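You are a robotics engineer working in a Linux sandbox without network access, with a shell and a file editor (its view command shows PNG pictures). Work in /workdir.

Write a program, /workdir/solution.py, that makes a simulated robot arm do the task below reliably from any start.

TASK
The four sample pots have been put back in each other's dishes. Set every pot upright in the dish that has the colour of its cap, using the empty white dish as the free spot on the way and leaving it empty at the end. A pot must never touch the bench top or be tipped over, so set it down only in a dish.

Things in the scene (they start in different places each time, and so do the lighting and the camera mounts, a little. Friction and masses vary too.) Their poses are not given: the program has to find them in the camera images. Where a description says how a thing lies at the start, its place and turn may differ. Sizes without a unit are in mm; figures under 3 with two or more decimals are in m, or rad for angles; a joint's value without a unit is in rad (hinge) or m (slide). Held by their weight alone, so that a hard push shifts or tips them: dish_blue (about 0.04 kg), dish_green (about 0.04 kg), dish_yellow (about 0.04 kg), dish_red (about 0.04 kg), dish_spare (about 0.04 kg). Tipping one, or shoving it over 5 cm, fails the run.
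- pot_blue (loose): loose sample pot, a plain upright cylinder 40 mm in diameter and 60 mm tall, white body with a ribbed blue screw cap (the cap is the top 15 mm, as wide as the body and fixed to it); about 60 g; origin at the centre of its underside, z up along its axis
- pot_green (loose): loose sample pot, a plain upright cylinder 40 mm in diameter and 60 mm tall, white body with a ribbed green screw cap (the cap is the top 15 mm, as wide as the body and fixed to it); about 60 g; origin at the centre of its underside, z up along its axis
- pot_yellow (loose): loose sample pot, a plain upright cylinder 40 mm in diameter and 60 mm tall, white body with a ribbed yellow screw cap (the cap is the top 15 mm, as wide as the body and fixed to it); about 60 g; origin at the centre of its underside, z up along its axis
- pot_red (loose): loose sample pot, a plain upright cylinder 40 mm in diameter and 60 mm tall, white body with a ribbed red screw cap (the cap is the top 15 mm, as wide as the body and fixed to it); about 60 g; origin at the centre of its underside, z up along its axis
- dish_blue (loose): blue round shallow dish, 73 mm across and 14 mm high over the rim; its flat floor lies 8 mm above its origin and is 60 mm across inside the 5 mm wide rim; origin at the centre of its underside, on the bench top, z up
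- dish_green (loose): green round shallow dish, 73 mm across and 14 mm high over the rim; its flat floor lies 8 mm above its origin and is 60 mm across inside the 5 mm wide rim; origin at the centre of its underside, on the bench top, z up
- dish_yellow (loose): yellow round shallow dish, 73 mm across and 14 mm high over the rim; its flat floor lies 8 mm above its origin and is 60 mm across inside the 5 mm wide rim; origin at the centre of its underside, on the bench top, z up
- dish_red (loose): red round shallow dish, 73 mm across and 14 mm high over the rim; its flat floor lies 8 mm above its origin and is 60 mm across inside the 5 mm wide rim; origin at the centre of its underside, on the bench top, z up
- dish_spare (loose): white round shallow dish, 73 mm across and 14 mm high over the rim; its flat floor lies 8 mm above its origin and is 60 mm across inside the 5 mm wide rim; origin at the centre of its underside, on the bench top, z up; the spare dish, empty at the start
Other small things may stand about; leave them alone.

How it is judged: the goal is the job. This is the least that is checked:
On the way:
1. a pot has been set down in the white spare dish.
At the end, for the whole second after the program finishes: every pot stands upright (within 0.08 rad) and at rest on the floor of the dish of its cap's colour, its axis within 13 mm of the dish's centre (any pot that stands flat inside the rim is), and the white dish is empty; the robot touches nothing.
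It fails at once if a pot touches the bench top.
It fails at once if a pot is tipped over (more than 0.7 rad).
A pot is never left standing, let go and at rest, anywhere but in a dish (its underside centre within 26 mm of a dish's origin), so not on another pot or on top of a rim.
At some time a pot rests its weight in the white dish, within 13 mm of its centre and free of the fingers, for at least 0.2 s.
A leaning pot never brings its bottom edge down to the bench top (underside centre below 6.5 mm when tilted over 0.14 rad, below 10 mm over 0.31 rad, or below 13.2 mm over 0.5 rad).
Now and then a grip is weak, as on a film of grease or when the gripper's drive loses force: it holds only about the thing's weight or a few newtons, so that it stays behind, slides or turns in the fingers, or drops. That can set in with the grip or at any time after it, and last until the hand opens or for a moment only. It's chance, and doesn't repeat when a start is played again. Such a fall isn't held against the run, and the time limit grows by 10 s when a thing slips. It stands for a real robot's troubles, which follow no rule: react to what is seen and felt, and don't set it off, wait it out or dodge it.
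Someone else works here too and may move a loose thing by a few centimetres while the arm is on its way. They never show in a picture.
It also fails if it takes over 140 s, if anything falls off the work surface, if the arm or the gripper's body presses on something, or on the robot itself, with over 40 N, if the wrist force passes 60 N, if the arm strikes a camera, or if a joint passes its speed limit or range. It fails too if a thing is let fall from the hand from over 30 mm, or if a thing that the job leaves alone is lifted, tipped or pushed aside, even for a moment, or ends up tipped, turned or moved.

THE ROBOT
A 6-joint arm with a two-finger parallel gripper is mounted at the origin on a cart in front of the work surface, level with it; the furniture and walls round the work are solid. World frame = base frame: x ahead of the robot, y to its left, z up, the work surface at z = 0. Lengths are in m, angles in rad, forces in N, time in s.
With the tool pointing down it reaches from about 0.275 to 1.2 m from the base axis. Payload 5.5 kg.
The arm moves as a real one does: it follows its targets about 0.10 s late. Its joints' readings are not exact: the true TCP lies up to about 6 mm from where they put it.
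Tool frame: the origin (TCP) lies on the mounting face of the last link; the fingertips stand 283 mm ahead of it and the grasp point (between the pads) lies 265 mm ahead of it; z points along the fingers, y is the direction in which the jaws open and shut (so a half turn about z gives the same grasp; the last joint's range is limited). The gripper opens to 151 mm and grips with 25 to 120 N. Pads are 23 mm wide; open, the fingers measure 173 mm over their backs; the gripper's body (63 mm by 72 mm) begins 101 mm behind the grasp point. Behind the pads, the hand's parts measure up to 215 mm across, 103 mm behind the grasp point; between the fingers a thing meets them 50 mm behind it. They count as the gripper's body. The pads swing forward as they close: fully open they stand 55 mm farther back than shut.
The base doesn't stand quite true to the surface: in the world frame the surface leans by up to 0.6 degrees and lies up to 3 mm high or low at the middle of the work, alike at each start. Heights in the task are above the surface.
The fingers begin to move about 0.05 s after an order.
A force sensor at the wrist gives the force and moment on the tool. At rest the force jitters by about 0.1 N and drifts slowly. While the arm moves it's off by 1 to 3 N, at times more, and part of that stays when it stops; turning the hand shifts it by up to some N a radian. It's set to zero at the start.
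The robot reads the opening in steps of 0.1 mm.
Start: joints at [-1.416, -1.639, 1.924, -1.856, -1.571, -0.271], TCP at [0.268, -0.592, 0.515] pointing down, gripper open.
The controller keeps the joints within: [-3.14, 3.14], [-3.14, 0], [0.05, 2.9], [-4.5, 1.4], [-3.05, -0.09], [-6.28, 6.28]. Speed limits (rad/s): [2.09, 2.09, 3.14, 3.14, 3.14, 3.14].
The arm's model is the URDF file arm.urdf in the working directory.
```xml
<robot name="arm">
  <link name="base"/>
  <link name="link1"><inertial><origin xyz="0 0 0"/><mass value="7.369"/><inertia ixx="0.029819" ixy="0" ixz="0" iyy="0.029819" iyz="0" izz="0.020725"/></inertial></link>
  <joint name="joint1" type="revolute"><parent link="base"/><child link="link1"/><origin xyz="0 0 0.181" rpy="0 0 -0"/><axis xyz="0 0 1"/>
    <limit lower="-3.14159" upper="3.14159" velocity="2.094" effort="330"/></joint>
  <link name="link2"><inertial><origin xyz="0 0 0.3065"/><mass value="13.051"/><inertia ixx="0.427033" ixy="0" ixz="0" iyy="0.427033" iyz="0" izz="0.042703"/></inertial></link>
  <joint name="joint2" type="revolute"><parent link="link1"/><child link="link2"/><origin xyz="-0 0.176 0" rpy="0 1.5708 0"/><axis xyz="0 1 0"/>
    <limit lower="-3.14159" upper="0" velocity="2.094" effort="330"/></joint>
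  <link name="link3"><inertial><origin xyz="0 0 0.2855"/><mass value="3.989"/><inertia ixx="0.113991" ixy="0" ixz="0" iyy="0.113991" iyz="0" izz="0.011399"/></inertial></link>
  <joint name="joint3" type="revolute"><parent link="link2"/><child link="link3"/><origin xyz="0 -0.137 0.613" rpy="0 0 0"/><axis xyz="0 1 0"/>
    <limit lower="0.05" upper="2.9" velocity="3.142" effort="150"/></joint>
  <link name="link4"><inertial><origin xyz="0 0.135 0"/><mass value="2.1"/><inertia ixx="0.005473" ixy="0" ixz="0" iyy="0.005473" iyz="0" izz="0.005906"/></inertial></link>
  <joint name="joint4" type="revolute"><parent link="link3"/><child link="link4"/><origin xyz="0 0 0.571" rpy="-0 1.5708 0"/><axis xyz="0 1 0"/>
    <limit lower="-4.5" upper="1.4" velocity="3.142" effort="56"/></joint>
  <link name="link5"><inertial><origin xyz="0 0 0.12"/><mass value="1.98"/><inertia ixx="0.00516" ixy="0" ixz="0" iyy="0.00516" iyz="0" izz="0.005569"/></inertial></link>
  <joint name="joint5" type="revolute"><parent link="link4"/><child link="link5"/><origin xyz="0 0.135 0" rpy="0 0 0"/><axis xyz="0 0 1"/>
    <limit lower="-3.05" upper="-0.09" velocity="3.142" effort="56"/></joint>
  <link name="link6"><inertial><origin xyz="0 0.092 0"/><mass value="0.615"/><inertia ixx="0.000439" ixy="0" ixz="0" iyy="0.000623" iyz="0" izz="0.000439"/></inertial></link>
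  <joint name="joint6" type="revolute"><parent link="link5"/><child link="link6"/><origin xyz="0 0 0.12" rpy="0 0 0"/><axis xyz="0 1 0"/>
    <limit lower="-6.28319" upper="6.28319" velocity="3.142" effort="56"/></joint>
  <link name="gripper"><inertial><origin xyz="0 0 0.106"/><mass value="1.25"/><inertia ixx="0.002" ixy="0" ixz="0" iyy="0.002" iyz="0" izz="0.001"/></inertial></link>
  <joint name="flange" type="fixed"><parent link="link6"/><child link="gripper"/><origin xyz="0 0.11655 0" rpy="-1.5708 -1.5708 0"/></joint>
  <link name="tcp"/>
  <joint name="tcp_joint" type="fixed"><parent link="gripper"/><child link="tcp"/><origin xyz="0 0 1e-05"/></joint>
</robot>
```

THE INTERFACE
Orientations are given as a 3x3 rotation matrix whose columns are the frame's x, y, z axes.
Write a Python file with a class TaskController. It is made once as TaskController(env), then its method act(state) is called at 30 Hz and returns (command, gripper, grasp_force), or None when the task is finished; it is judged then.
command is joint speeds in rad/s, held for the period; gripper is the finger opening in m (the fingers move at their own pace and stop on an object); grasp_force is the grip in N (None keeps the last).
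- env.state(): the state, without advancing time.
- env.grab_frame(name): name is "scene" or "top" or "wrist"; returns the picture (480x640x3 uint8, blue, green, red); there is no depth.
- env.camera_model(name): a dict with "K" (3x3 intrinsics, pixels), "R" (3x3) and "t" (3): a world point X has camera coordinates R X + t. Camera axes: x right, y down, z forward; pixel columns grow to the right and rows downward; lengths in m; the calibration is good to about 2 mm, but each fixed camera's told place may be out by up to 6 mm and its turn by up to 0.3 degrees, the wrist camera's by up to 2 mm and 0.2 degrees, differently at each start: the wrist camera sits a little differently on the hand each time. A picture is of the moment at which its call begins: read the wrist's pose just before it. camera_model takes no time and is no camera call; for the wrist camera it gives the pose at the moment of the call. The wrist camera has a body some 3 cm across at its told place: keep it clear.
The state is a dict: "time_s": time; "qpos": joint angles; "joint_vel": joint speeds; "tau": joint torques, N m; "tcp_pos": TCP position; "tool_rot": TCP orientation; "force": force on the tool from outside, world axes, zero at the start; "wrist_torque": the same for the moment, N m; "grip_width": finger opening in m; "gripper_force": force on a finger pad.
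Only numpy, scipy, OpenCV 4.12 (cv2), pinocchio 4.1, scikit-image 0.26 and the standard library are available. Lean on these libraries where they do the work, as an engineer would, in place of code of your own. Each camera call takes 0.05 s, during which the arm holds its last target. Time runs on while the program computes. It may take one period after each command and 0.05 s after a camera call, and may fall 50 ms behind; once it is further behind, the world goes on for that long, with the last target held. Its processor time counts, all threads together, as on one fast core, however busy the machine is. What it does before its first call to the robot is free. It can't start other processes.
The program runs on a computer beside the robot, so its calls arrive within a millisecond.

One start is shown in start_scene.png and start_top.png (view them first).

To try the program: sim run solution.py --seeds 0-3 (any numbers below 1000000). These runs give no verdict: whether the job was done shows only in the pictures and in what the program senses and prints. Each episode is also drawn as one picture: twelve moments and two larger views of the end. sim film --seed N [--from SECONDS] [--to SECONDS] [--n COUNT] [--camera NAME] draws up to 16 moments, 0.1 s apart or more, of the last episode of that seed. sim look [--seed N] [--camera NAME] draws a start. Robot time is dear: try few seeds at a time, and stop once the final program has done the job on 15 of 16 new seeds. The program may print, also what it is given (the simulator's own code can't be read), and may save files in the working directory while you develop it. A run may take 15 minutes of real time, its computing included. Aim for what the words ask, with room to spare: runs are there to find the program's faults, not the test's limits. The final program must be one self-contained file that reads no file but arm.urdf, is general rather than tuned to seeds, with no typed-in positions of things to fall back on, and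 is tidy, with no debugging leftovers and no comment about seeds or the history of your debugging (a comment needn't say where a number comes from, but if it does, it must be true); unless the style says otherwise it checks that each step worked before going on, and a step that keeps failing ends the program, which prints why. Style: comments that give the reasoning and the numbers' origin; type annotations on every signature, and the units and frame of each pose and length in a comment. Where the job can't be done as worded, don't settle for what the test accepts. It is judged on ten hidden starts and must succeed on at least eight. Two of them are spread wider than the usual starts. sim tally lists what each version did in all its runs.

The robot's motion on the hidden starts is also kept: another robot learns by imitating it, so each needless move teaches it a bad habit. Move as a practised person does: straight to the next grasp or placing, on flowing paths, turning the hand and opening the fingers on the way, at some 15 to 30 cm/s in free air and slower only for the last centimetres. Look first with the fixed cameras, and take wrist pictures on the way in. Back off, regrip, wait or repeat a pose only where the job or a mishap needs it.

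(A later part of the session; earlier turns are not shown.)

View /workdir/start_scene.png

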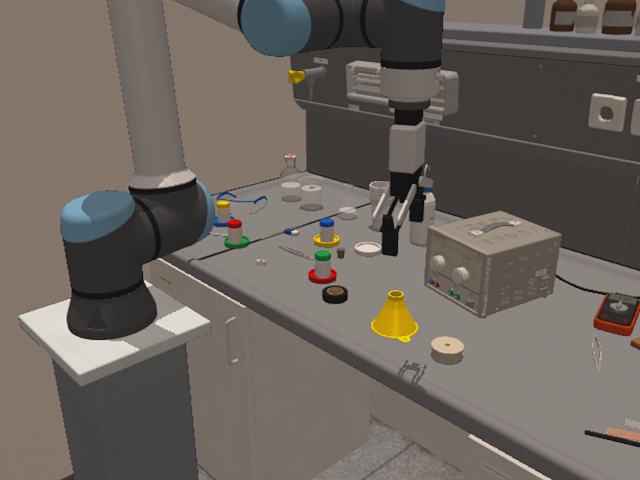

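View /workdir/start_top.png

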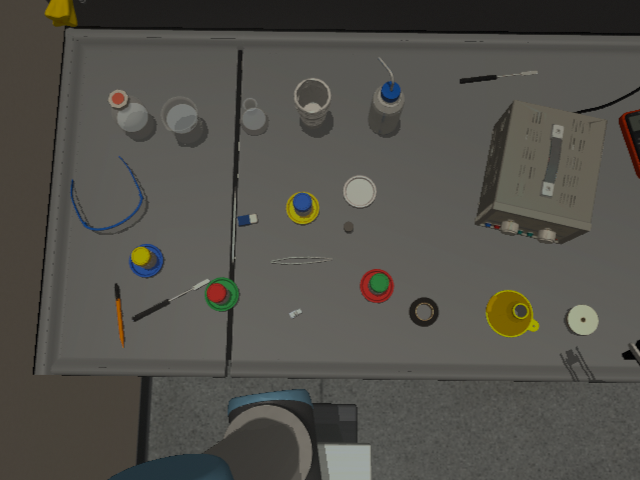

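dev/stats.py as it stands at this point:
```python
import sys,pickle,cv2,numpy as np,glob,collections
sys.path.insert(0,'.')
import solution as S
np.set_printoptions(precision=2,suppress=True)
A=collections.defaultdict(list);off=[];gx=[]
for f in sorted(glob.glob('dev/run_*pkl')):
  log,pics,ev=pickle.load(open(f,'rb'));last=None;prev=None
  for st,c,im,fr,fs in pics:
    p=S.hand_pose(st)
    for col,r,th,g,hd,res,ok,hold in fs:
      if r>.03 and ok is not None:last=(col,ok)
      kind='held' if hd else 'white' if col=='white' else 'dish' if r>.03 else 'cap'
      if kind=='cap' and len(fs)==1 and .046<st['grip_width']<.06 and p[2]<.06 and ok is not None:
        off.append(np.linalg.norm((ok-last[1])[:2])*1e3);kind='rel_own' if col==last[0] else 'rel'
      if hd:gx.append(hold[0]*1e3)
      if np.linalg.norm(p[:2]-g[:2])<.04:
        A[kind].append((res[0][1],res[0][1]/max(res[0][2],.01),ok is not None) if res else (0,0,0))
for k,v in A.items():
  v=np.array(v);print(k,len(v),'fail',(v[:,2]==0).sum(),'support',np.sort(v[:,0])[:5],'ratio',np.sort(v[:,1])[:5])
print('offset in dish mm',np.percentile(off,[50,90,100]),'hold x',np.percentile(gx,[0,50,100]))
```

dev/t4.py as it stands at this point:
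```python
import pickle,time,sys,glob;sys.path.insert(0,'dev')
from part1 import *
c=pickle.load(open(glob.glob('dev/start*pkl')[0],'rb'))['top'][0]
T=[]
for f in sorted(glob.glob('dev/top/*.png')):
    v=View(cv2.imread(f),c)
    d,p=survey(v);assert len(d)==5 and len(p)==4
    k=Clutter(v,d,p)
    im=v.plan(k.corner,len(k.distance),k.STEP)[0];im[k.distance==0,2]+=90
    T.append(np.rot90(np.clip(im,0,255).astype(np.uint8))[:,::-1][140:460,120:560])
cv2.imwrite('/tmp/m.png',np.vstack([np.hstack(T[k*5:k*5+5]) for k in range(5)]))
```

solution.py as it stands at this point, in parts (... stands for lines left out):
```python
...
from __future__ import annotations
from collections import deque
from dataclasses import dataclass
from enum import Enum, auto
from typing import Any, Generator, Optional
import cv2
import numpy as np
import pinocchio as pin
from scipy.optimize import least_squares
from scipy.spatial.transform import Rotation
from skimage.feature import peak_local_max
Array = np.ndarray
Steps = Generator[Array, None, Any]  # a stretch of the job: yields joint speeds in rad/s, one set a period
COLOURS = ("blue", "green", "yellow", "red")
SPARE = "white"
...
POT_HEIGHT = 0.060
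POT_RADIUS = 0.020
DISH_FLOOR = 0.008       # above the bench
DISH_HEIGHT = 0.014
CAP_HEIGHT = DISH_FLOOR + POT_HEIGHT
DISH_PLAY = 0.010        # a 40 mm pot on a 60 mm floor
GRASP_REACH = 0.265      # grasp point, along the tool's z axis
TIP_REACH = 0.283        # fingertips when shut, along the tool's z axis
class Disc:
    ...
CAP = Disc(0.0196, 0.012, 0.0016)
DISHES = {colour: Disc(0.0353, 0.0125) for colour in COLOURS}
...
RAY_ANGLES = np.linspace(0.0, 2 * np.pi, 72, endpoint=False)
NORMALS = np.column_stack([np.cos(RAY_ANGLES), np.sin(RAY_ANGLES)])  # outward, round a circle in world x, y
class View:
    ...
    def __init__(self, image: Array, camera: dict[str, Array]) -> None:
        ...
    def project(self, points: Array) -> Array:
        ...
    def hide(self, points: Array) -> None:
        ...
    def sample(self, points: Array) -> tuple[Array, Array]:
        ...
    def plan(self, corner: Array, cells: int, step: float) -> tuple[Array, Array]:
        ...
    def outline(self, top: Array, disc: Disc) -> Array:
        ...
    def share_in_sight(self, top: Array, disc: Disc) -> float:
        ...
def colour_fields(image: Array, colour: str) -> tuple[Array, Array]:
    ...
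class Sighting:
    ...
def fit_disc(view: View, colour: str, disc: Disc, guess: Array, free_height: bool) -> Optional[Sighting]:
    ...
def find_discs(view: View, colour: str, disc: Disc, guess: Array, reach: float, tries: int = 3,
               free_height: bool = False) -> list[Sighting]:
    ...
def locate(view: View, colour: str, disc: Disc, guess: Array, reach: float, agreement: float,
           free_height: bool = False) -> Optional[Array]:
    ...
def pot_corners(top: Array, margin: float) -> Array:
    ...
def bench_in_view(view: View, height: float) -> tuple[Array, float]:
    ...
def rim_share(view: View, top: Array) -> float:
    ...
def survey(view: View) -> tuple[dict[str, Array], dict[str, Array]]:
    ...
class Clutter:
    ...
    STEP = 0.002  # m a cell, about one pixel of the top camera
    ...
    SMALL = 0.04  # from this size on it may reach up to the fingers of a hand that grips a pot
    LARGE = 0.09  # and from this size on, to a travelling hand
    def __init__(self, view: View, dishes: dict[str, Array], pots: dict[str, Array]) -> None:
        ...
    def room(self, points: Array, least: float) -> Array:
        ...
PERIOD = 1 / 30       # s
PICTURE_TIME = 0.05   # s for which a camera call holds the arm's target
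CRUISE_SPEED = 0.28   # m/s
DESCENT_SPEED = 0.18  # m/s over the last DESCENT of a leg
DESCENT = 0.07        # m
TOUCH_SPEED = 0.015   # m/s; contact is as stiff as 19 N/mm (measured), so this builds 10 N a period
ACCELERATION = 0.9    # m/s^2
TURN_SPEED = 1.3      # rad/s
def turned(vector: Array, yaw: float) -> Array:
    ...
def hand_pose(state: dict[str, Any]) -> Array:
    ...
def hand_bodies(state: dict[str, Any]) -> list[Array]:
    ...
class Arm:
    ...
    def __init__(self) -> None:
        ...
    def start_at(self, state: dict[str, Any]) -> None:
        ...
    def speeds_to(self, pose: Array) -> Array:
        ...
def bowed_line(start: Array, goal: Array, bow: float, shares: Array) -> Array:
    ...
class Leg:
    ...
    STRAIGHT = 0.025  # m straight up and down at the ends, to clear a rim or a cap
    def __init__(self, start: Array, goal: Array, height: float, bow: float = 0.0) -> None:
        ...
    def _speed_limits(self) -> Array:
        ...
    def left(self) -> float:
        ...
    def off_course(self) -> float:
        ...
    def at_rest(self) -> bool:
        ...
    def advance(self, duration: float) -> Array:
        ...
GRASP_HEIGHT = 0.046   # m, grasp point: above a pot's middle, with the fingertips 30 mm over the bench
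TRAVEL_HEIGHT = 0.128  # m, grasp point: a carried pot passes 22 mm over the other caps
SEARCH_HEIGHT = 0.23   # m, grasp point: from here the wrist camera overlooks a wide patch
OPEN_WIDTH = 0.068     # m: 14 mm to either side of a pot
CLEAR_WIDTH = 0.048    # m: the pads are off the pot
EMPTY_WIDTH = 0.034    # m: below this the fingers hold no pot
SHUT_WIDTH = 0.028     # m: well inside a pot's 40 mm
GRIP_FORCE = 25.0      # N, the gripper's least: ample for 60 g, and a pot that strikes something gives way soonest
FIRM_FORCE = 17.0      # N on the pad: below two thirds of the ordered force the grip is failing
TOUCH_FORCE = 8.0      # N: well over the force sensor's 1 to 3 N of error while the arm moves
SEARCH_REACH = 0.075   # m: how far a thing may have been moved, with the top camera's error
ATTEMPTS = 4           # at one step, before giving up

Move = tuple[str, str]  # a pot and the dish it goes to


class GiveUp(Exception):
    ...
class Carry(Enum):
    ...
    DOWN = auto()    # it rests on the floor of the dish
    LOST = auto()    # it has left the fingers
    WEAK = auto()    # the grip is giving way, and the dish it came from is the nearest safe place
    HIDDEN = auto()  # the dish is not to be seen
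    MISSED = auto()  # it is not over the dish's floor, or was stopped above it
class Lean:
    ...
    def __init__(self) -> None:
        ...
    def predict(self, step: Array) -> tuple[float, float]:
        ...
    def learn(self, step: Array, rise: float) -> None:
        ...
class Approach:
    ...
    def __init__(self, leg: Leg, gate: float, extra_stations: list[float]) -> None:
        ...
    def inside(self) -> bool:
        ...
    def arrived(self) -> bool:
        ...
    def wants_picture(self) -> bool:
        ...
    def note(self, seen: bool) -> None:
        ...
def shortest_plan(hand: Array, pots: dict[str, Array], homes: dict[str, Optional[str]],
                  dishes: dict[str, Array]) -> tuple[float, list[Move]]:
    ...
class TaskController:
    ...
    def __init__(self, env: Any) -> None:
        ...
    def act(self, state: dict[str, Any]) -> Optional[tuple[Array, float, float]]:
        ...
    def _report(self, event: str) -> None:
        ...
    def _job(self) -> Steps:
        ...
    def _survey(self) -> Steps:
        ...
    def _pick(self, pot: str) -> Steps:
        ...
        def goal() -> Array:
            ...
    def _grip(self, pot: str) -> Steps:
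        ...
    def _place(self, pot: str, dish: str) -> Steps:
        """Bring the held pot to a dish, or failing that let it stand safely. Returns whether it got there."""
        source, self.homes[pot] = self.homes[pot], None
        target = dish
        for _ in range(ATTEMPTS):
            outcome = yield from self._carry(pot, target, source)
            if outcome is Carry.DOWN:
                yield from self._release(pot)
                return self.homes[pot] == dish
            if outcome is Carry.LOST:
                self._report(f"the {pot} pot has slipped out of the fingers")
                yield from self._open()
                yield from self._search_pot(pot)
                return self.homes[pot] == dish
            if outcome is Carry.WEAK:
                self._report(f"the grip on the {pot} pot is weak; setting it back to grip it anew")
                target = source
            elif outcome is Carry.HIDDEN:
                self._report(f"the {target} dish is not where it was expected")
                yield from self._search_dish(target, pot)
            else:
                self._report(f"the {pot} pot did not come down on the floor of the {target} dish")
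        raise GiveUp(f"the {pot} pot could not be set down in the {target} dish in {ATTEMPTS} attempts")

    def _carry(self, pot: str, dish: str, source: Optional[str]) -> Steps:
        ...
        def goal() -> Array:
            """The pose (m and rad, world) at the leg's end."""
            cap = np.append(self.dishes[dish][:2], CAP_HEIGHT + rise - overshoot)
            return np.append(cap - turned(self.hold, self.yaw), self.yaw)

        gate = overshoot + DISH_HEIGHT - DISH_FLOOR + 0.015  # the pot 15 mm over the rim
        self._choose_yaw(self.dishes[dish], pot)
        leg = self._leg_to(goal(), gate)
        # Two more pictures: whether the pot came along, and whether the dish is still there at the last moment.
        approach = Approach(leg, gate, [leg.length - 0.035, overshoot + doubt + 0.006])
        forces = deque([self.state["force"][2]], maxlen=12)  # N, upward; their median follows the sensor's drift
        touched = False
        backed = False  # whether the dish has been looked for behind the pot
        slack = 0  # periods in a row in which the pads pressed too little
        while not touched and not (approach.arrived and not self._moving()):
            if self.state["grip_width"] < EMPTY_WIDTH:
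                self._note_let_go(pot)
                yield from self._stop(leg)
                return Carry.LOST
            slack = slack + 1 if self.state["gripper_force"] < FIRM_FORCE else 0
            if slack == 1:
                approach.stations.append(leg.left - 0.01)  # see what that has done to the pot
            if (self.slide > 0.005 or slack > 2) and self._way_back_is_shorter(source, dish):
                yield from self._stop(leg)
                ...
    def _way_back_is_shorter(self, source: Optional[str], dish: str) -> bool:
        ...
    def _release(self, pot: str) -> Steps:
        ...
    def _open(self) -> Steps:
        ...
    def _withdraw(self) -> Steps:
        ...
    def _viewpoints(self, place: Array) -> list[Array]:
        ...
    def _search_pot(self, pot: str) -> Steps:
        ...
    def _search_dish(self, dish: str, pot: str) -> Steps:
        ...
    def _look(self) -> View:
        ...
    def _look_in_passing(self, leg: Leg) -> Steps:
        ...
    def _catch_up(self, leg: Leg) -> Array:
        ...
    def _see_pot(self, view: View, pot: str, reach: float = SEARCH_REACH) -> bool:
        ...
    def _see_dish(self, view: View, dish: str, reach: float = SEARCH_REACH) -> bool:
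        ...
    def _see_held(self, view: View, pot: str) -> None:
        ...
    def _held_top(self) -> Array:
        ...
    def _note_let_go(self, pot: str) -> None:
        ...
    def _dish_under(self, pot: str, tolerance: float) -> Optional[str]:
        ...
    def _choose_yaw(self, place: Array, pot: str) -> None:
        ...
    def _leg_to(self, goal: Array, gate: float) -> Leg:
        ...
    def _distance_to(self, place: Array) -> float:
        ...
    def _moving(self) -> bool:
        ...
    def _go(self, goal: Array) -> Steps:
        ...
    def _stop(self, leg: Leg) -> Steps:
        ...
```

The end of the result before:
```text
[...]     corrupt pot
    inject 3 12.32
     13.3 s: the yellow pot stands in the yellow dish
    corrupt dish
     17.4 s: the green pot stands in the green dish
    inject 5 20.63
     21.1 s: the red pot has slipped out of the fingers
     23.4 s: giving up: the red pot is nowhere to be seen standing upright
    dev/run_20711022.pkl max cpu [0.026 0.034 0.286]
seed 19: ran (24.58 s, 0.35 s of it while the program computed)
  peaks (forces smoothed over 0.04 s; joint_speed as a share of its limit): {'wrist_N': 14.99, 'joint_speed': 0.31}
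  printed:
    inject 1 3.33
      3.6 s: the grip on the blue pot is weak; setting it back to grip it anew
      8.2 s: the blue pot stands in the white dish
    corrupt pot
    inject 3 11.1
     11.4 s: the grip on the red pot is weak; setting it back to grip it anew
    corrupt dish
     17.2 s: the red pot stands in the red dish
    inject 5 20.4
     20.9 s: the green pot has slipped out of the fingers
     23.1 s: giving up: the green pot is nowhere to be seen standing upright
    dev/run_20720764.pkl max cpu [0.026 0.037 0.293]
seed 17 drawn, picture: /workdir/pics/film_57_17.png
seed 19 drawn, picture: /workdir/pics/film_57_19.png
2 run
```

```bash
cd /workdir; sim run solution.py --seeds 1000-1007 | grep -v "pot stands in the .* dish$"
```

```text
seed 1000: ran (31.61 s, 0.26 s of it while the program computed)
  peaks (forces smoothed over 0.04 s; joint_speed as a share of its limit): {'wrist_N': 18.07, 'joint_speed': 0.38}; upsets: ['dish_spare was moved 30 mm at 4.0 s']
  printed:
     30.3 s: every pot stands in the dish of its colour
seed 1001: ran (24.44 s, 0.26 s of it while the program computed)
  peaks (forces smoothed over 0.04 s; joint_speed as a share of its limit): {'wrist_N': 16.43, 'joint_speed': 0.33}; upsets: ['dish_spare was moved 31 mm at 2.8 s']
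  printed:
     23.1 s: every pot stands in the dish of its colour
seed 1002: ran (29.97 s, 0.28 s of it while the program computed)
  peaks (forces smoothed over 0.04 s; joint_speed as a share of its limit): {'wrist_N': 19.85, 'joint_speed': 0.4}
  printed:
     18.9 s: the grip on the green pot is weak; setting it back to grip it anew
     28.7 s: every pot stands in the dish of its colour
seed 1003: ran (27.84 s, 0.28 s of it while the program computed)
  peaks (forces smoothed over 0.04 s; joint_speed as a share of its limit): {'wrist_N': 15.94, 'joint_speed': 0.36}; upsets: ['dish_spare was moved 34 mm at 2.7 s']
  printed:
      8.8 s: the grip on the yellow pot is weak; setting it back to grip it anew
     26.5 s: every pot stands in the dish of its colour
seed 1004: ran (35.0 s, 0.28 s of it while the program computed)
  peaks (forces smoothed over 0.04 s; joint_speed as a share of its limit): {'wrist_N': 17.39, 'joint_speed': 0.33}; upsets: ['dish_spare was moved 32 mm at 4.2 s']
  printed:
      8.7 s: the grip on the red pot is weak; setting it back to grip it anew
     11.5 s: the grip on the red pot is weak; setting it back to grip it anew
     33.7 s: every pot stands in the dish of its colour
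seed 1005: ran (31.07 s, 0.28 s of it while the program computed)
  peaks (forces smoothed over 0.04 s; joint_speed as a share of its limit): {'wrist_N': 17.56, 'joint_speed': 0.33}
  printed:
     23.4 s: the grip on the blue pot is weak; setting it back to grip it anew
     29.8 s: every pot stands in the dish of its colour
seed 1006: ran (32.02 s, 0.3 s of it while the program computed)
  peaks (forces smoothed over 0.04 s; joint_speed as a share of its limit): {'wrist_N': 19.01, 'joint_speed': 0.32}; upsets: ['dish_spare was moved 27 mm at 2.3 s']
  printed:
     30.7 s: every pot stands in the dish of its colour
seed 1007: ran (25.12 s, 0.28 s of it while the program computed)
  peaks (forces smoothed over 0.04 s; joint_speed as a share of its limit): {'wrist_N': 15.83, 'joint_speed': 0.37}; upsets: ['dish_spare was moved 19 mm at 3.9 s']
  printed:
     23.8 s: every pot stands in the dish of its colour
seed 1000 drawn, picture: /workdir/pics/film_65_1000.png
seed 1001 drawn, picture: /workdir/pics/film_65_1001.png
seed 1002 drawn, picture: /workdir/pics/film_65_1002.png
seed 1003 drawn, picture: /workdir/pics/film_65_1003.png
seed 1004 drawn, picture: /workdir/pics/film_65_1004.png
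seed 1005 drawn, picture: /workdir/pics/film_65_1005.png
seed 1006 drawn, picture: /workdir/pics/film_65_1006.png
seed 1007 drawn, picture: /workdir/pics/film_65_1007.png
8 run
```

```bash
cd /workdir; mv dev/run_* dev/old; sim run dev/dbg.py --seeds 1003-1004 | grep -v "pot stands in the .* dish$"; for f in dev/run_*; do python - $f <<'E'
import pickle,sys,numpy as np
import solution as S
log,pics,ev=pickle.load(open(sys.argv[1],'rb'))
for t,e in ev:
  if 'weak' in e:
    print(t,e)
    for l in log:
      if t-.85<l[0]['time_s']<t+.2:print('  %.2f'%l[0]['time_s'],(S.hand_pose(l[0])[:3]*1e3).round(1),l[0]['grip_width'],round(l[0]['gripper_force'],1),l[0]['force'].round(1))
    for p in pics:
      if t-.85<p[0]['time_s']<t+1.2:print(round(p[0]['time_s'],2),[(x[7]*1e3).round(1) for x in p[4] if x[4]])
    break
E
done
```

```text
seed 1003: ran (24.92 s, 0.35 s of it while the program computed)
  peaks (forces smoothed over 0.04 s; joint_speed as a share of its limit): {'wrist_N': 16.01, 'joint_speed': 0.36}; upsets: ['dish_spare was moved 34 mm at 2.7 s']
  printed:
     23.5 s: every pot stands in the dish of its colour
    dev/run_20944592.pkl max cpu [0.028 0.029 0.305]
seed 1004: ran (29.65 s, 0.37 s of it while the program computed)
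  peaks (forces smoothed over 0.04 s; joint_speed as a share of its limit): {'wrist_N': 17.35, 'joint_speed': 0.33}; upsets: ['dish_spare was moved 32 mm at 4.2 s']
  printed:
     28.2 s: every pot stands in the dish of its colour
    dev/run_20948034.pkl max cpu [0.03  0.031 0.285]
seed 1003 drawn, picture: /workdir/pics/film_67_1003.png
seed 1004 drawn, picture: /workdir/pics/film_67_1004.png
2 run
```

```bash
cd /workdir; sim film --seed 1002 --from 18.3 --to 19.8 --n 16 --camera wrist; sim film --seed 1005 --from 22.8 --to 24.3 --n 16 --camera wrist; sim tally; python - <<'E'
import pickle,glob,numpy as np
for f in sorted(glob.glob('dev/run_*')+glob.glob('dev/old/run_207*')):
  log,_,_=pickle.load(open(f,'rb'))
  g=np.array([l[0]['gripper_force'] for k,l in enumerate(log) if all(m[2]<.05 for m in log[max(k-12,0):k+1])]);print(f,np.percentile(g,[0,1,50,100]).round(1))
E
```

```text
picture: /workdir/pics/part_1_1002.png
picture: /workdir/pics/part_2_1005.png
version 1, dev/probe0.py: 1 runs, on seeds 0; peak wrist force 0 N, highest fall 0 mm, largest shift of a thing to be left alone 0 mm
version 2, dev/probe1.py: 1 runs, on seeds 0; peak wrist force 30 N, highest fall 0 mm, largest shift of a thing to be left alone 0 mm
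version 3, dev/dbg.py: 2 runs, on seeds 0-1; peak wrist force 18 N, highest fall 0 mm, largest shift of a thing to be left alone 0 mm
version 4, dev/dbg.py: 14 runs, on seeds 1-12; peak wrist force 21 N, highest fall 1 mm, largest shift of a thing to be left alone 0 mm
version 5, dev/dbg.py: 6 runs, on seeds 9,13-15,1003-1004; peak wrist force 19 N, highest fall 0 mm, largest shift of a thing to be left alone 0 mm
version 6, dev/fault.py: 3 runs, on seeds 16-18; peak wrist force 61 N, highest fall 74 mm, largest shift of a thing to be left alone 0 mm
version 7, dev/probe2.py: 30 runs, on seeds 17-46; peak wrist force 0 N, highest fall 0 mm, largest shift of a thing to be left alone 0 mm
version 8, dev/fault.py: 2 runs, on seeds 17,19; peak wrist force 20 N, highest fall 55 mm, largest shift of a thing to be left alone 0 mm
version 9, solution.py as it stands: 8 runs, on seeds 1000-1007; peak wrist force 20 N, highest fall 0 mm, largest shift of a thing to be left alone 0 mm
dev/old/run_20711022.pkl [ 0.   0.  25.4 27.4]
dev/old/run_20720764.pkl [ 0.   0.  25.4 27.9]
dev/run_20944592.pkl [25.4 25.4 25.4 27. ]
dev/run_20948034.pkl [25.4 25.4 25.4 27.2]
```

View /workdir/pics/part_1_1002.png

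View /workdir/pics/part_2_1005.png

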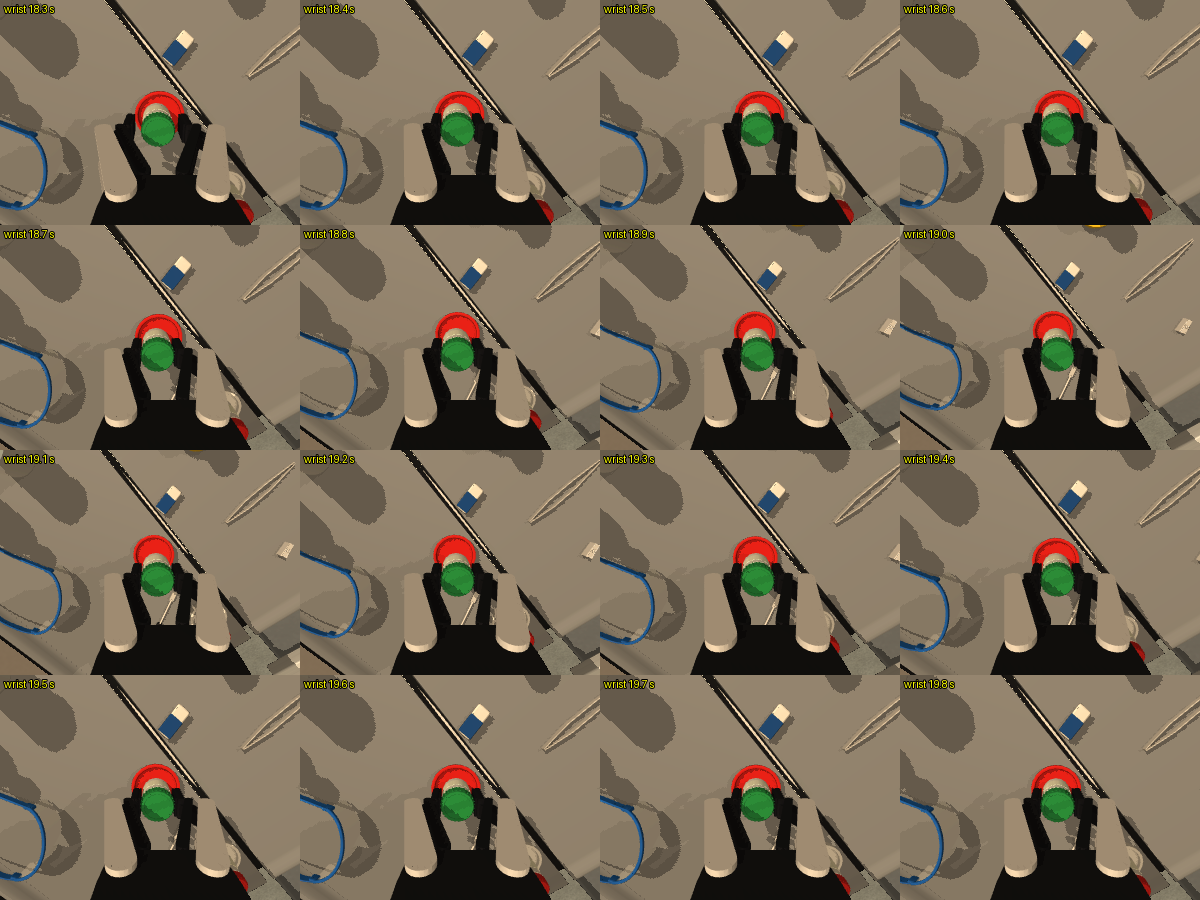

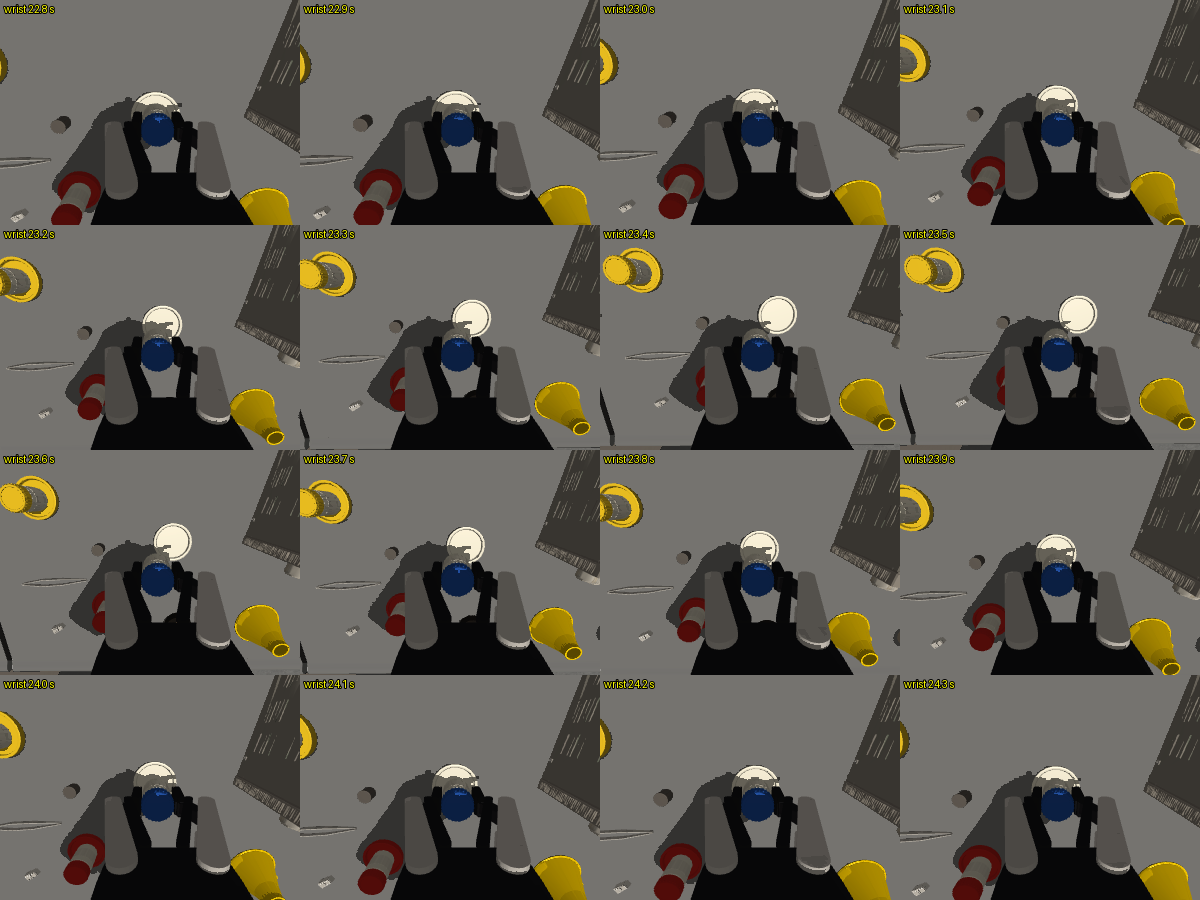

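```bash
cd /workdir; python - <<'E'
s=open('solution.py').read()
def rep(a,b):
    global s
    assert s.count(a)==1,(a,s.count(a))
    s=s.replace(a,b)
rep('''            slack = slack + 1 if self.state["gripper_force"] < FIRM_FORCE else 0
            if slack == 1:
                approach.stations.append(leg.left - 0.01)  # see what that has done to the pot
            if (self.slide > 0.005 or slack > 2) and self._way_back_is_shorter(source, dish):
''','''            # A slack grip often still holds so light a pot: it is watched more closely, and given up if it slides.
            slack = slack + 1 if self.state["gripper_force"] < FIRM_FORCE else 0
            if slack % 8 == 1 and leg.left > gate:
                approach.stations.append(leg.left - 0.01)
            failing = self.slide > 0.004 or (slack > 2 and self.state["gripper_force"] < LIMP_FORCE)
            if failing and self._way_back_is_shorter(source, dish):
''')
rep('''of the ordered force the grip is failing
''','''of the ordered force the grip is slack
LIMP_FORCE = 3.0       # N on the pad: too little to trust with a pot's 0.6 N
''')
rep('''f"the grip on the {pot} pot is weak; setting it back to grip it anew")''','''f"the grip on the {pot} pot is giving way ({self.state['gripper_force']:.0f} N, "
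                             f"slid {1000 * self.slide:.0f} mm); setting it back to grip it anew")''')
open('solution.py','w').write(s)
E
cat > dev/sag.py <<'E'
import pickle,glob,numpy as np
import sys;sys.path.insert(0,'.')
import solution as S
for f in sorted(glob.glob('dev/run_*')):
  log,pics,ev=pickle.load(open(f,'rb'));k=0
  while k<len(log):
    if log[k][2]<.05:
      j=k
      while j<len(log) and log[j][2]<.05:j+=1
      L=log[k+10:j];g=np.array([l[0]['gripper_force'] for l in L])
      if len(g) and g.min()<24:
        i=np.argmax(g<24);t0,t1=L[0][0]['time_s'],L[-1][0]['time_s']
        print(f,'t %.2f'%L[i][0]['time_s'],'z %.0f'%(S.hand_pose(L[i][0])[2]*1e3),g[max(i-1,0):i+6].round(1),'end',g[-5].round(1),'hold',[round(float(x[7][2])*1e3,1) for p in pics if t0<p[0]['time_s']<=t1+.1 for x in p[4] if x[4]])
      k=j
    k+=1
E
mv dev/run_* dev/old; sim run dev/dbg.py --seeds 1008-1015 | grep -v "pot stands in the .* dish$\|drawn\|printed"; python dev/sag.py; python dev/stats.py
```

```text
seed 1008: ran (26.78 s, 0.37 s of it while the program computed)
  peaks (forces smoothed over 0.04 s; joint_speed as a share of its limit): {'wrist_N': 15.56, 'joint_speed': 0.35}; upsets: ['dish_spare was moved 19 mm at 2.7 s']
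     25.4 s: every pot stands in the dish of its colour
    dev/run_21054770.pkl max cpu [0.024 0.025 0.297]
seed 1009: ran (26.17 s, 0.37 s of it while the program computed)
  peaks (forces smoothed over 0.04 s; joint_speed as a share of its limit): {'wrist_N': 15.39, 'joint_speed': 0.37}; upsets: ['dish_spare was moved 32 mm at 3.8 s']
     24.8 s: every pot stands in the dish of its colour
    dev/run_21051231.pkl max cpu [0.024 0.026 0.301]
seed 1010: ran (26.37 s, 0.39 s of it while the program computed)
  peaks (forces smoothed over 0.04 s; joint_speed as a share of its limit): {'wrist_N': 19.79, 'joint_speed': 0.32}
     25.0 s: every pot stands in the dish of its colour
    dev/run_21092889.pkl max cpu [0.026 0.03  0.333]
seed 1011: ran (31.25 s, 0.42 s of it while the program computed)
  peaks (forces smoothed over 0.04 s; joint_speed as a share of its limit): {'wrist_N': 19.07, 'joint_speed': 0.3}; upsets: ['dish_spare was moved 32 mm at 2.5 s']
     29.8 s: every pot stands in the dish of its colour
    dev/run_21069071.pkl max cpu [0.027 0.027 0.327]
seed 1012: ran (31.79 s, 0.41 s of it while the program computed)
  peaks (forces smoothed over 0.04 s; joint_speed as a share of its limit): {'wrist_N': 18.04, 'joint_speed': 0.3}
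     30.4 s: every pot stands in the dish of its colour
    dev/run_21113609.pkl max cpu [0.029 0.035 0.307]
seed 1013: ran (24.63 s, 0.37 s of it while the program computed)
  peaks (forces smoothed over 0.04 s; joint_speed as a share of its limit): {'wrist_N': 19.2, 'joint_speed': 0.34}; upsets: ['dish_spare was moved 30 mm at 4.0 s']
     23.2 s: every pot stands in the dish of its colour
    dev/run_21102120.pkl max cpu [0.027 0.029 0.32 ]
seed 1014: ran (28.45 s, 0.38 s of it while the program computed)
  peaks (forces smoothed over 0.04 s; joint_speed as a share of its limit): {'wrist_N': 18.75, 'joint_speed': 0.4}
     27.1 s: every pot stands in the dish of its colour
    dev/run_21143194.pkl max cpu [0.025 0.028 0.323]
seed 1015: ran (27.06 s, 0.39 s of it while the program computed)
  peaks (forces smoothed over 0.04 s; joint_speed as a share of its limit): {'wrist_N': 17.66, 'joint_speed': 0.29}; upsets: ['dish_spare was moved 29 mm at 2.2 s']
     25.7 s: every pot stands in the dish of its colour
    dev/run_21146102.pkl max cpu [0.029 0.033 0.295]
8 run
dev/run_21054770.pkl t 23.15 z 128 [25.5 10.   6.8 31.6 30.2 30.2 30.2] end 30.3 hold [22.1, 22.1, 22.1, 22.1, 19.0, 19.0, 19.0, 19.0]
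dev/run_21113609.pkl t 7.91 z 56 [25.5 13.   7.5  6.4  6.1 30.1 30.1] end 30.1 hold [22.1, 22.1, 19.2, 19.2, 19.2, 19.2, 19.2, 19.2]
dev/run_21146102.pkl t 8.00 z 94 [25.5 21.3 20.3 20.1 20.  19.9 19.9] end 19.7 hold [22.0, 22.0, 22.0, 22.0, 22.0, 22.0]
dev/run_21146102.pkl t 22.70 z 56 [25.5 12.5  9.7  9.   8.8  8.7  8.7] end 8.8 hold [22.1, 22.1, 22.1, 22.1, 22.1, 22.1, 22.1]
cap 126 fail 0 support [0.58 0.65 0.68 0.69 0.71] ratio [0.71 0.74 0.81 0.86 0.9 ]
dish 190 fail 0 support [0.38 0.39 0.39 0.39 0.39] ratio [0.75 0.82 0.87 0.9  0.92]
held 269 fail 9 support [0.46 0.46 0.46 0.47 0.47] ratio [0.69 0.69 0.7  0.72 0.72]
white 59 fail 0 support [0.4  0.4  0.4  0.42 0.42] ratio [0.77 0.8  0.88 0.9  0.92]
rel 10 fail 0 support [0.92 0.93 0.97 1.   1.  ] ratio [0.99 1.   1.   1.   1.01]
rel_own 32 fail 0 support [0.81 0.81 0.81 0.82 0.82] ratio [0.81 0.83 0.85 0.85 0.86]
offset in dish mm [1.37 2.03 2.4 ] hold x [-0.8   0.57  1.24]
```

```bash
cd /workdir; python - <<'E'
s=open('solution.py').read()
def rep(a,b):
    global s
    assert s.count(a)==1,(a,s.count(a))
    s=s.replace(a,b)
rep("LIMP_FORCE = 3.0       # N on the pad: too little to trust with a pot's 0.6 N","LIMP_FORCE = 8.0       # N on the pad: a weak grip was measured to hold a pot at 9 N and let it slide at 7 N")
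rep("slack > 2 and","slack > 1 and")
rep("# A slack grip often still holds so light a pot: it is watched more closely, and given up if it slides.","# A slack grip often still holds so light a pot, so it is only watched more closely until it fails.")
open('solution.py','w').write(s)
E
python -m pyflakes solution.py; awk 'length>120{print FILENAME": "NR}' solution.py; sim run solution.py --seeds 2000-2007 | grep -v "pot stands in the .* dish$\|printed"
```

```text
seed 2000: ran (27.19 s, 0.26 s of it while the program computed)
  peaks (forces smoothed over 0.04 s; joint_speed as a share of its limit): {'wrist_N': 16.7, 'joint_speed': 0.35}; upsets: ['dish_spare was moved 18 mm at 2.4 s']
     25.9 s: every pot stands in the dish of its colour
seed 2001: ran (32.35 s, 0.27 s of it while the program computed)
  peaks (forces smoothed over 0.04 s; joint_speed as a share of its limit): {'wrist_N': 17.86, 'joint_speed': 0.38}
      8.8 s: the grip on the red pot is giving way (30 N, slid 0 mm); setting it back to grip it anew
     31.1 s: every pot stands in the dish of its colour
seed 2002: ran (32.39 s, 0.28 s of it while the program computed)
  peaks (forces smoothed over 0.04 s; joint_speed as a share of its limit): {'wrist_N': 14.87, 'joint_speed': 0.35}
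     31.1 s: every pot stands in the dish of its colour
seed 2003: ran (31.32 s, 0.26 s of it while the program computed)
  peaks (forces smoothed over 0.04 s; joint_speed as a share of its limit): {'wrist_N': 18.25, 'joint_speed': 0.37}
     30.0 s: every pot stands in the dish of its colour
seed 2004: ran (29.11 s, 0.29 s of it while the program computed)
  peaks (forces smoothed over 0.04 s; joint_speed as a share of its limit): {'wrist_N': 18.95, 'joint_speed': 0.37}; upsets: ['dish_spare was moved 35 mm at 2.5 s']
     27.8 s: every pot stands in the dish of its colour
seed 2005: ran (27.5 s, 0.27 s of it while the program computed)
  peaks (forces smoothed over 0.04 s; joint_speed as a share of its limit): {'wrist_N': 19.69, 'joint_speed': 0.37}; upsets: ['dish_spare was moved 27 mm at 2.2 s']
     26.2 s: every pot stands in the dish of its colour
seed 2006: ran (30.42 s, 0.29 s of it while the program computed)
  peaks (forces smoothed over 0.04 s; joint_speed as a share of its limit): {'wrist_N': 19.11, 'joint_speed': 0.3}; upsets: ['dish_spare was moved 24 mm at 2.1 s']
     29.1 s: every pot stands in the dish of its colour
seed 2007: ran (34.49 s, 0.31 s of it while the program computed)
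  peaks (forces smoothed over 0.04 s; joint_speed as a share of its limit): {'wrist_N': 18.5, 'joint_speed': 0.32}; upsets: ['dish_spare was moved 34 mm at 3.9 s']
     23.4 s: the grip on the blue pot is giving way (6 N, slid 0 mm); setting it back to grip it anew
     33.2 s: every pot stands in the dish of its colour
seed 2000 drawn, picture: /workdir/pics/film_83_2000.png
seed 2001 drawn, picture: /workdir/pics/film_83_2001.png
seed 2002 drawn, picture: /workdir/pics/film_83_2002.png
seed 2003 drawn, picture: /workdir/pics/film_83_2003.png
seed 2004 drawn, picture: /workdir/pics/film_83_2004.png
seed 2005 drawn, picture: /workdir/pics/film_83_2005.png
seed 2006 drawn, picture: /workdir/pics/film_83_2006.png
seed 2007 drawn, picture: /workdir/pics/film_83_2007.png
8 run
```

```bash
cd /workdir; sim run solution.py --seeds 2008-2015 | grep -v "pot stands in the .* dish$\|printed\|drawn"; sim tally solution.py; python - <<'E'
import cv2,glob,numpy as np
T=[]
for s in range(2000,2016):
    im=cv2.imread(glob.glob(f'pics/film_*_{s}.png')[0]);a=im[675:,:600][110:330,190:430];b=im[675:,600:][110:330,90:470]
    t=np.hstack([a,b]).copy();cv2.putText(t,str(s),(4,20),0,.7,(0,0,255),2);T.append(t)
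T+=[T[0]*0]*2
cv2.imwrite('/tmp/m.png',np.vstack([np.hstack(T[k:k+3]) for k in range(0,18,3)]))
E
```

View /tmp/m.png

```text
seed 2008: ran (31.16 s, 0.31 s of it while the program computed)
  peaks (forces smoothed over 0.04 s; joint_speed as a share of its limit): {'wrist_N': 19.95, 'joint_speed': 0.36}
     29.9 s: every pot stands in the dish of its colour
seed 2009: ran (30.86 s, 0.29 s of it while the program computed)
  peaks (forces smoothed over 0.04 s; joint_speed as a share of its limit): {'wrist_N': 13.77, 'joint_speed': 0.37}; upsets: ['dish_spare was moved 31 mm at 4.2 s']
     29.6 s: every pot stands in the dish of its colour
seed 2010: ran (26.94 s, 0.29 s of it while the program computed)
  peaks (forces smoothed over 0.04 s; joint_speed as a share of its limit): {'wrist_N': 17.34, 'joint_speed': 0.3}
     25.6 s: every pot stands in the dish of its colour
seed 2011: ran (25.89 s, 0.29 s of it while the program computed)
  peaks (forces smoothed over 0.04 s; joint_speed as a share of its limit): {'wrist_N': 17.21, 'joint_speed': 0.35}; upsets: ['dish_spare was moved 30 mm at 2.3 s']
     24.6 s: every pot stands in the dish of its colour
seed 2012: ran (30.7 s, 0.25 s of it while the program computed)
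  peaks (forces smoothed over 0.04 s; joint_speed as a share of its limit): {'wrist_N': 16.63, 'joint_speed': 0.32}
     29.4 s: every pot stands in the dish of its colour
seed 2013: ran (27.17 s, 0.26 s of it while the program computed)
  peaks (forces smoothed over 0.04 s; joint_speed as a share of its limit): {'wrist_N': 15.24, 'joint_speed': 0.35}; upsets: ['dish_spare was moved 24 mm at 2.2 s']
     25.9 s: every pot stands in the dish of its colour
seed 2014: ran (27.96 s, 0.26 s of it while the program computed)
  peaks (forces smoothed over 0.04 s; joint_speed as a share of its limit): {'wrist_N': 16.85, 'joint_speed': 0.36}; upsets: ['dish_spare was moved 28 mm at 2.2 s']
     26.7 s: every pot stands in the dish of its colour
seed 2015: ran (28.97 s, 0.28 s of it while the program computed)
  peaks (forces smoothed over 0.04 s; joint_speed as a share of its limit): {'wrist_N': 17.59, 'joint_speed': 0.35}; upsets: ['dish_spare was moved 31 mm at 2.7 s']
     27.7 s: every pot stands in the dish of its colour
8 run
version 1, dev/probe0.py: 1 runs, on seeds 0; peak wrist force 0 N, highest fall 0 mm, largest shift of a thing to be left alone 0 mm
version 2, dev/probe1.py: 1 runs, on seeds 0; peak wrist force 30 N, highest fall 0 mm, largest shift of a thing to be left alone 0 mm
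version 3, dev/dbg.py: 2 runs, on seeds 0-1; peak wrist force 18 N, highest fall 0 mm, largest shift of a thing to be left alone 0 mm
version 4, dev/dbg.py: 14 runs, on seeds 1-12; peak wrist force 21 N, highest fall 1 mm, largest shift of a thing to be left alone 0 mm
version 5, dev/dbg.py: 14 runs, on seeds 9,13-15,1003-1004,1008-1015; peak wrist force 20 N, highest fall 0 mm, largest shift of a thing to be left alone 0 mm
version 6, dev/fault.py: 3 runs, on seeds 16-18; peak wrist force 61 N, highest fall 74 mm, largest shift of a thing to be left alone 0 mm
version 7, dev/probe2.py: 30 runs, on seeds 17-46; peak wrist force 0 N, highest fall 0 mm, largest shift of a thing to be left alone 0 mm
version 8, dev/fault.py: 2 runs, on seeds 17,19; peak wrist force 20 N, highest fall 55 mm, largest shift of a thing to be left alone 0 mm
version 9, solution.py: 8 runs, on seeds 1000-1007; peak wrist force 20 N, highest fall 0 mm, largest shift of a thing to be left alone 0 mm
version 10, solution.py as it stands: 16 runs, on seeds 2000-2015; peak wrist force 20 N, highest fall 0 mm, largest shift of a thing to be left alone 0 mm
```

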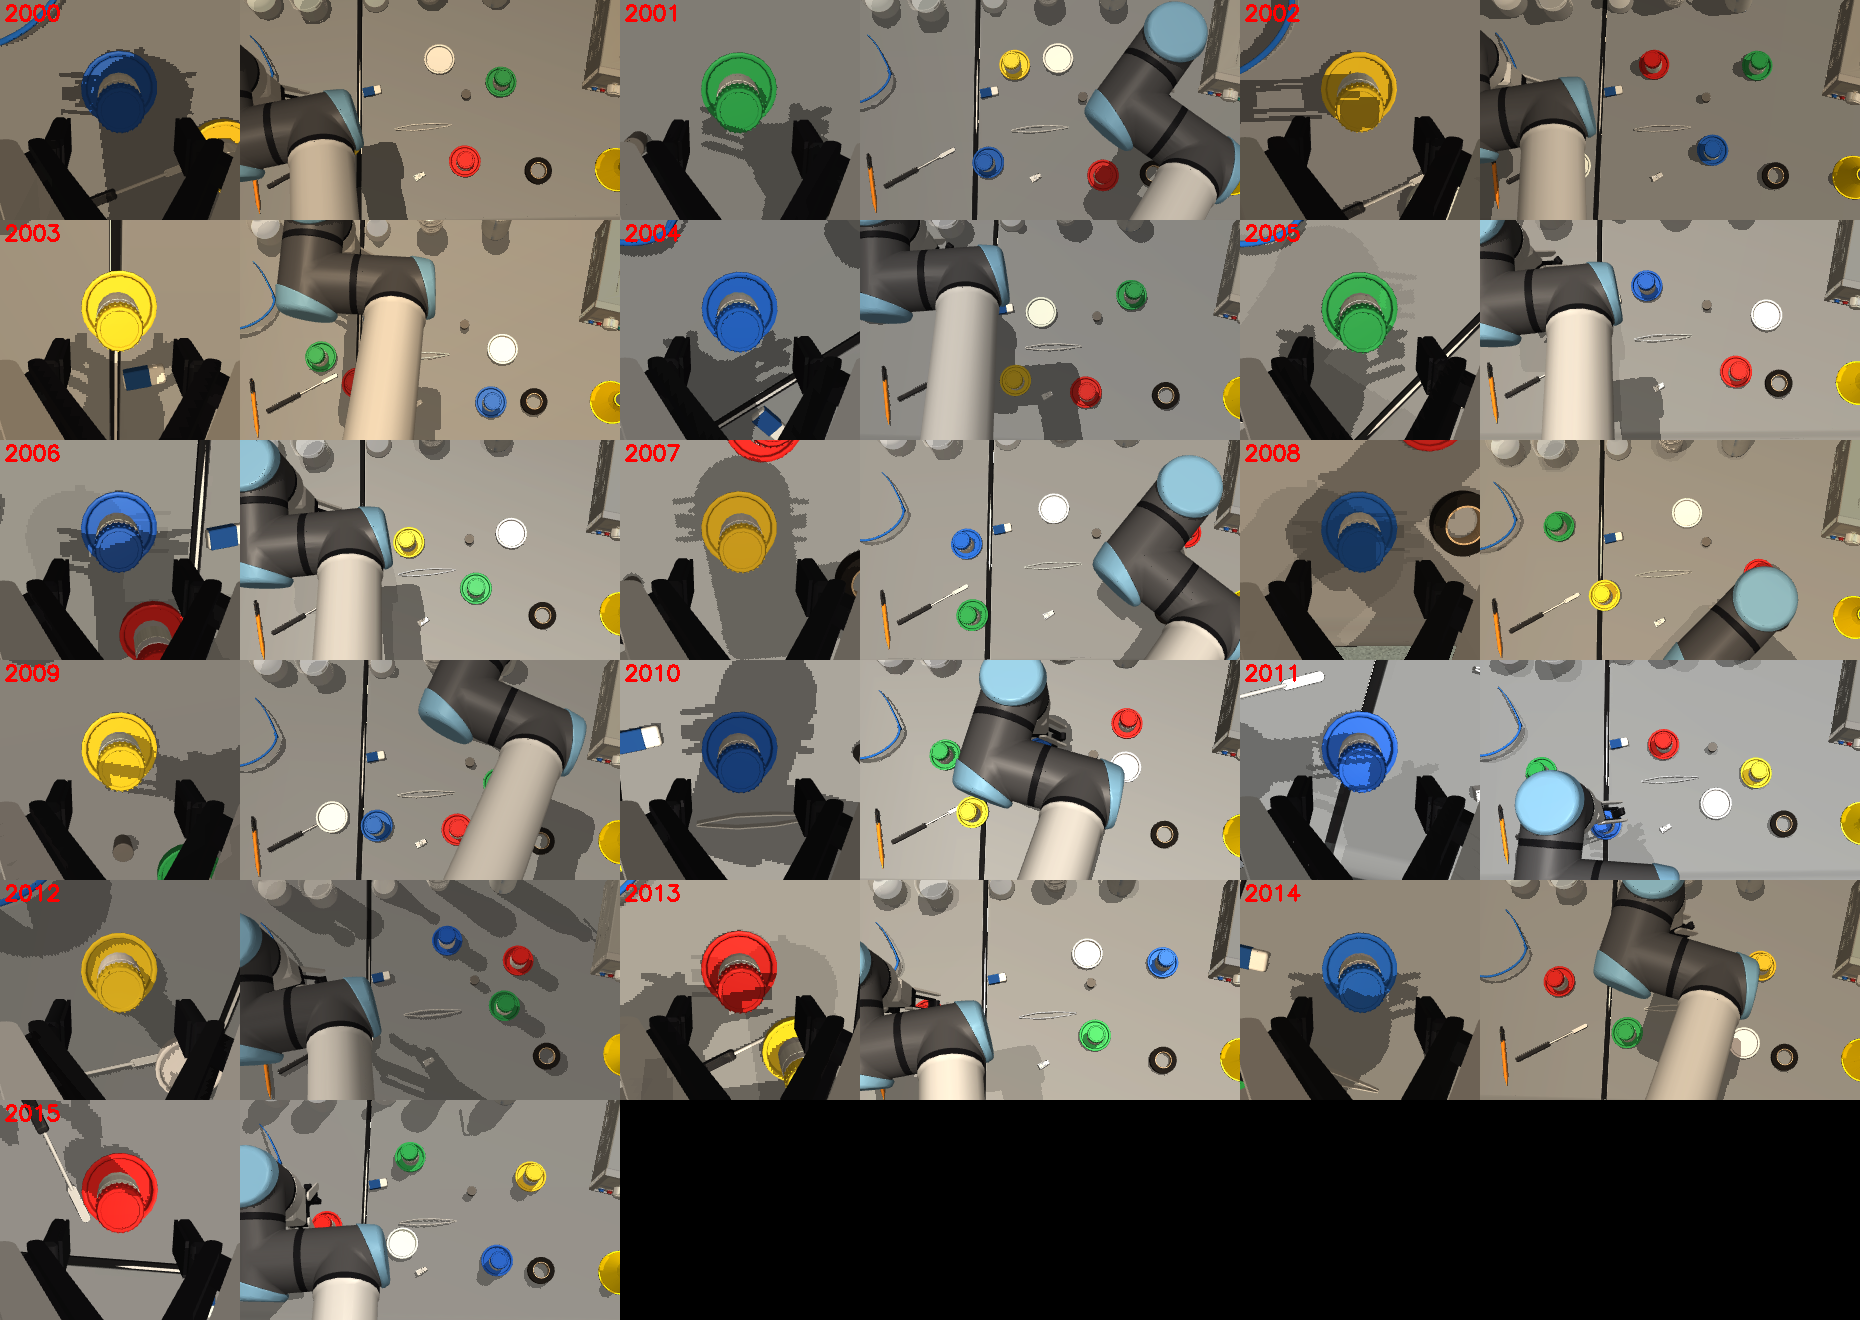

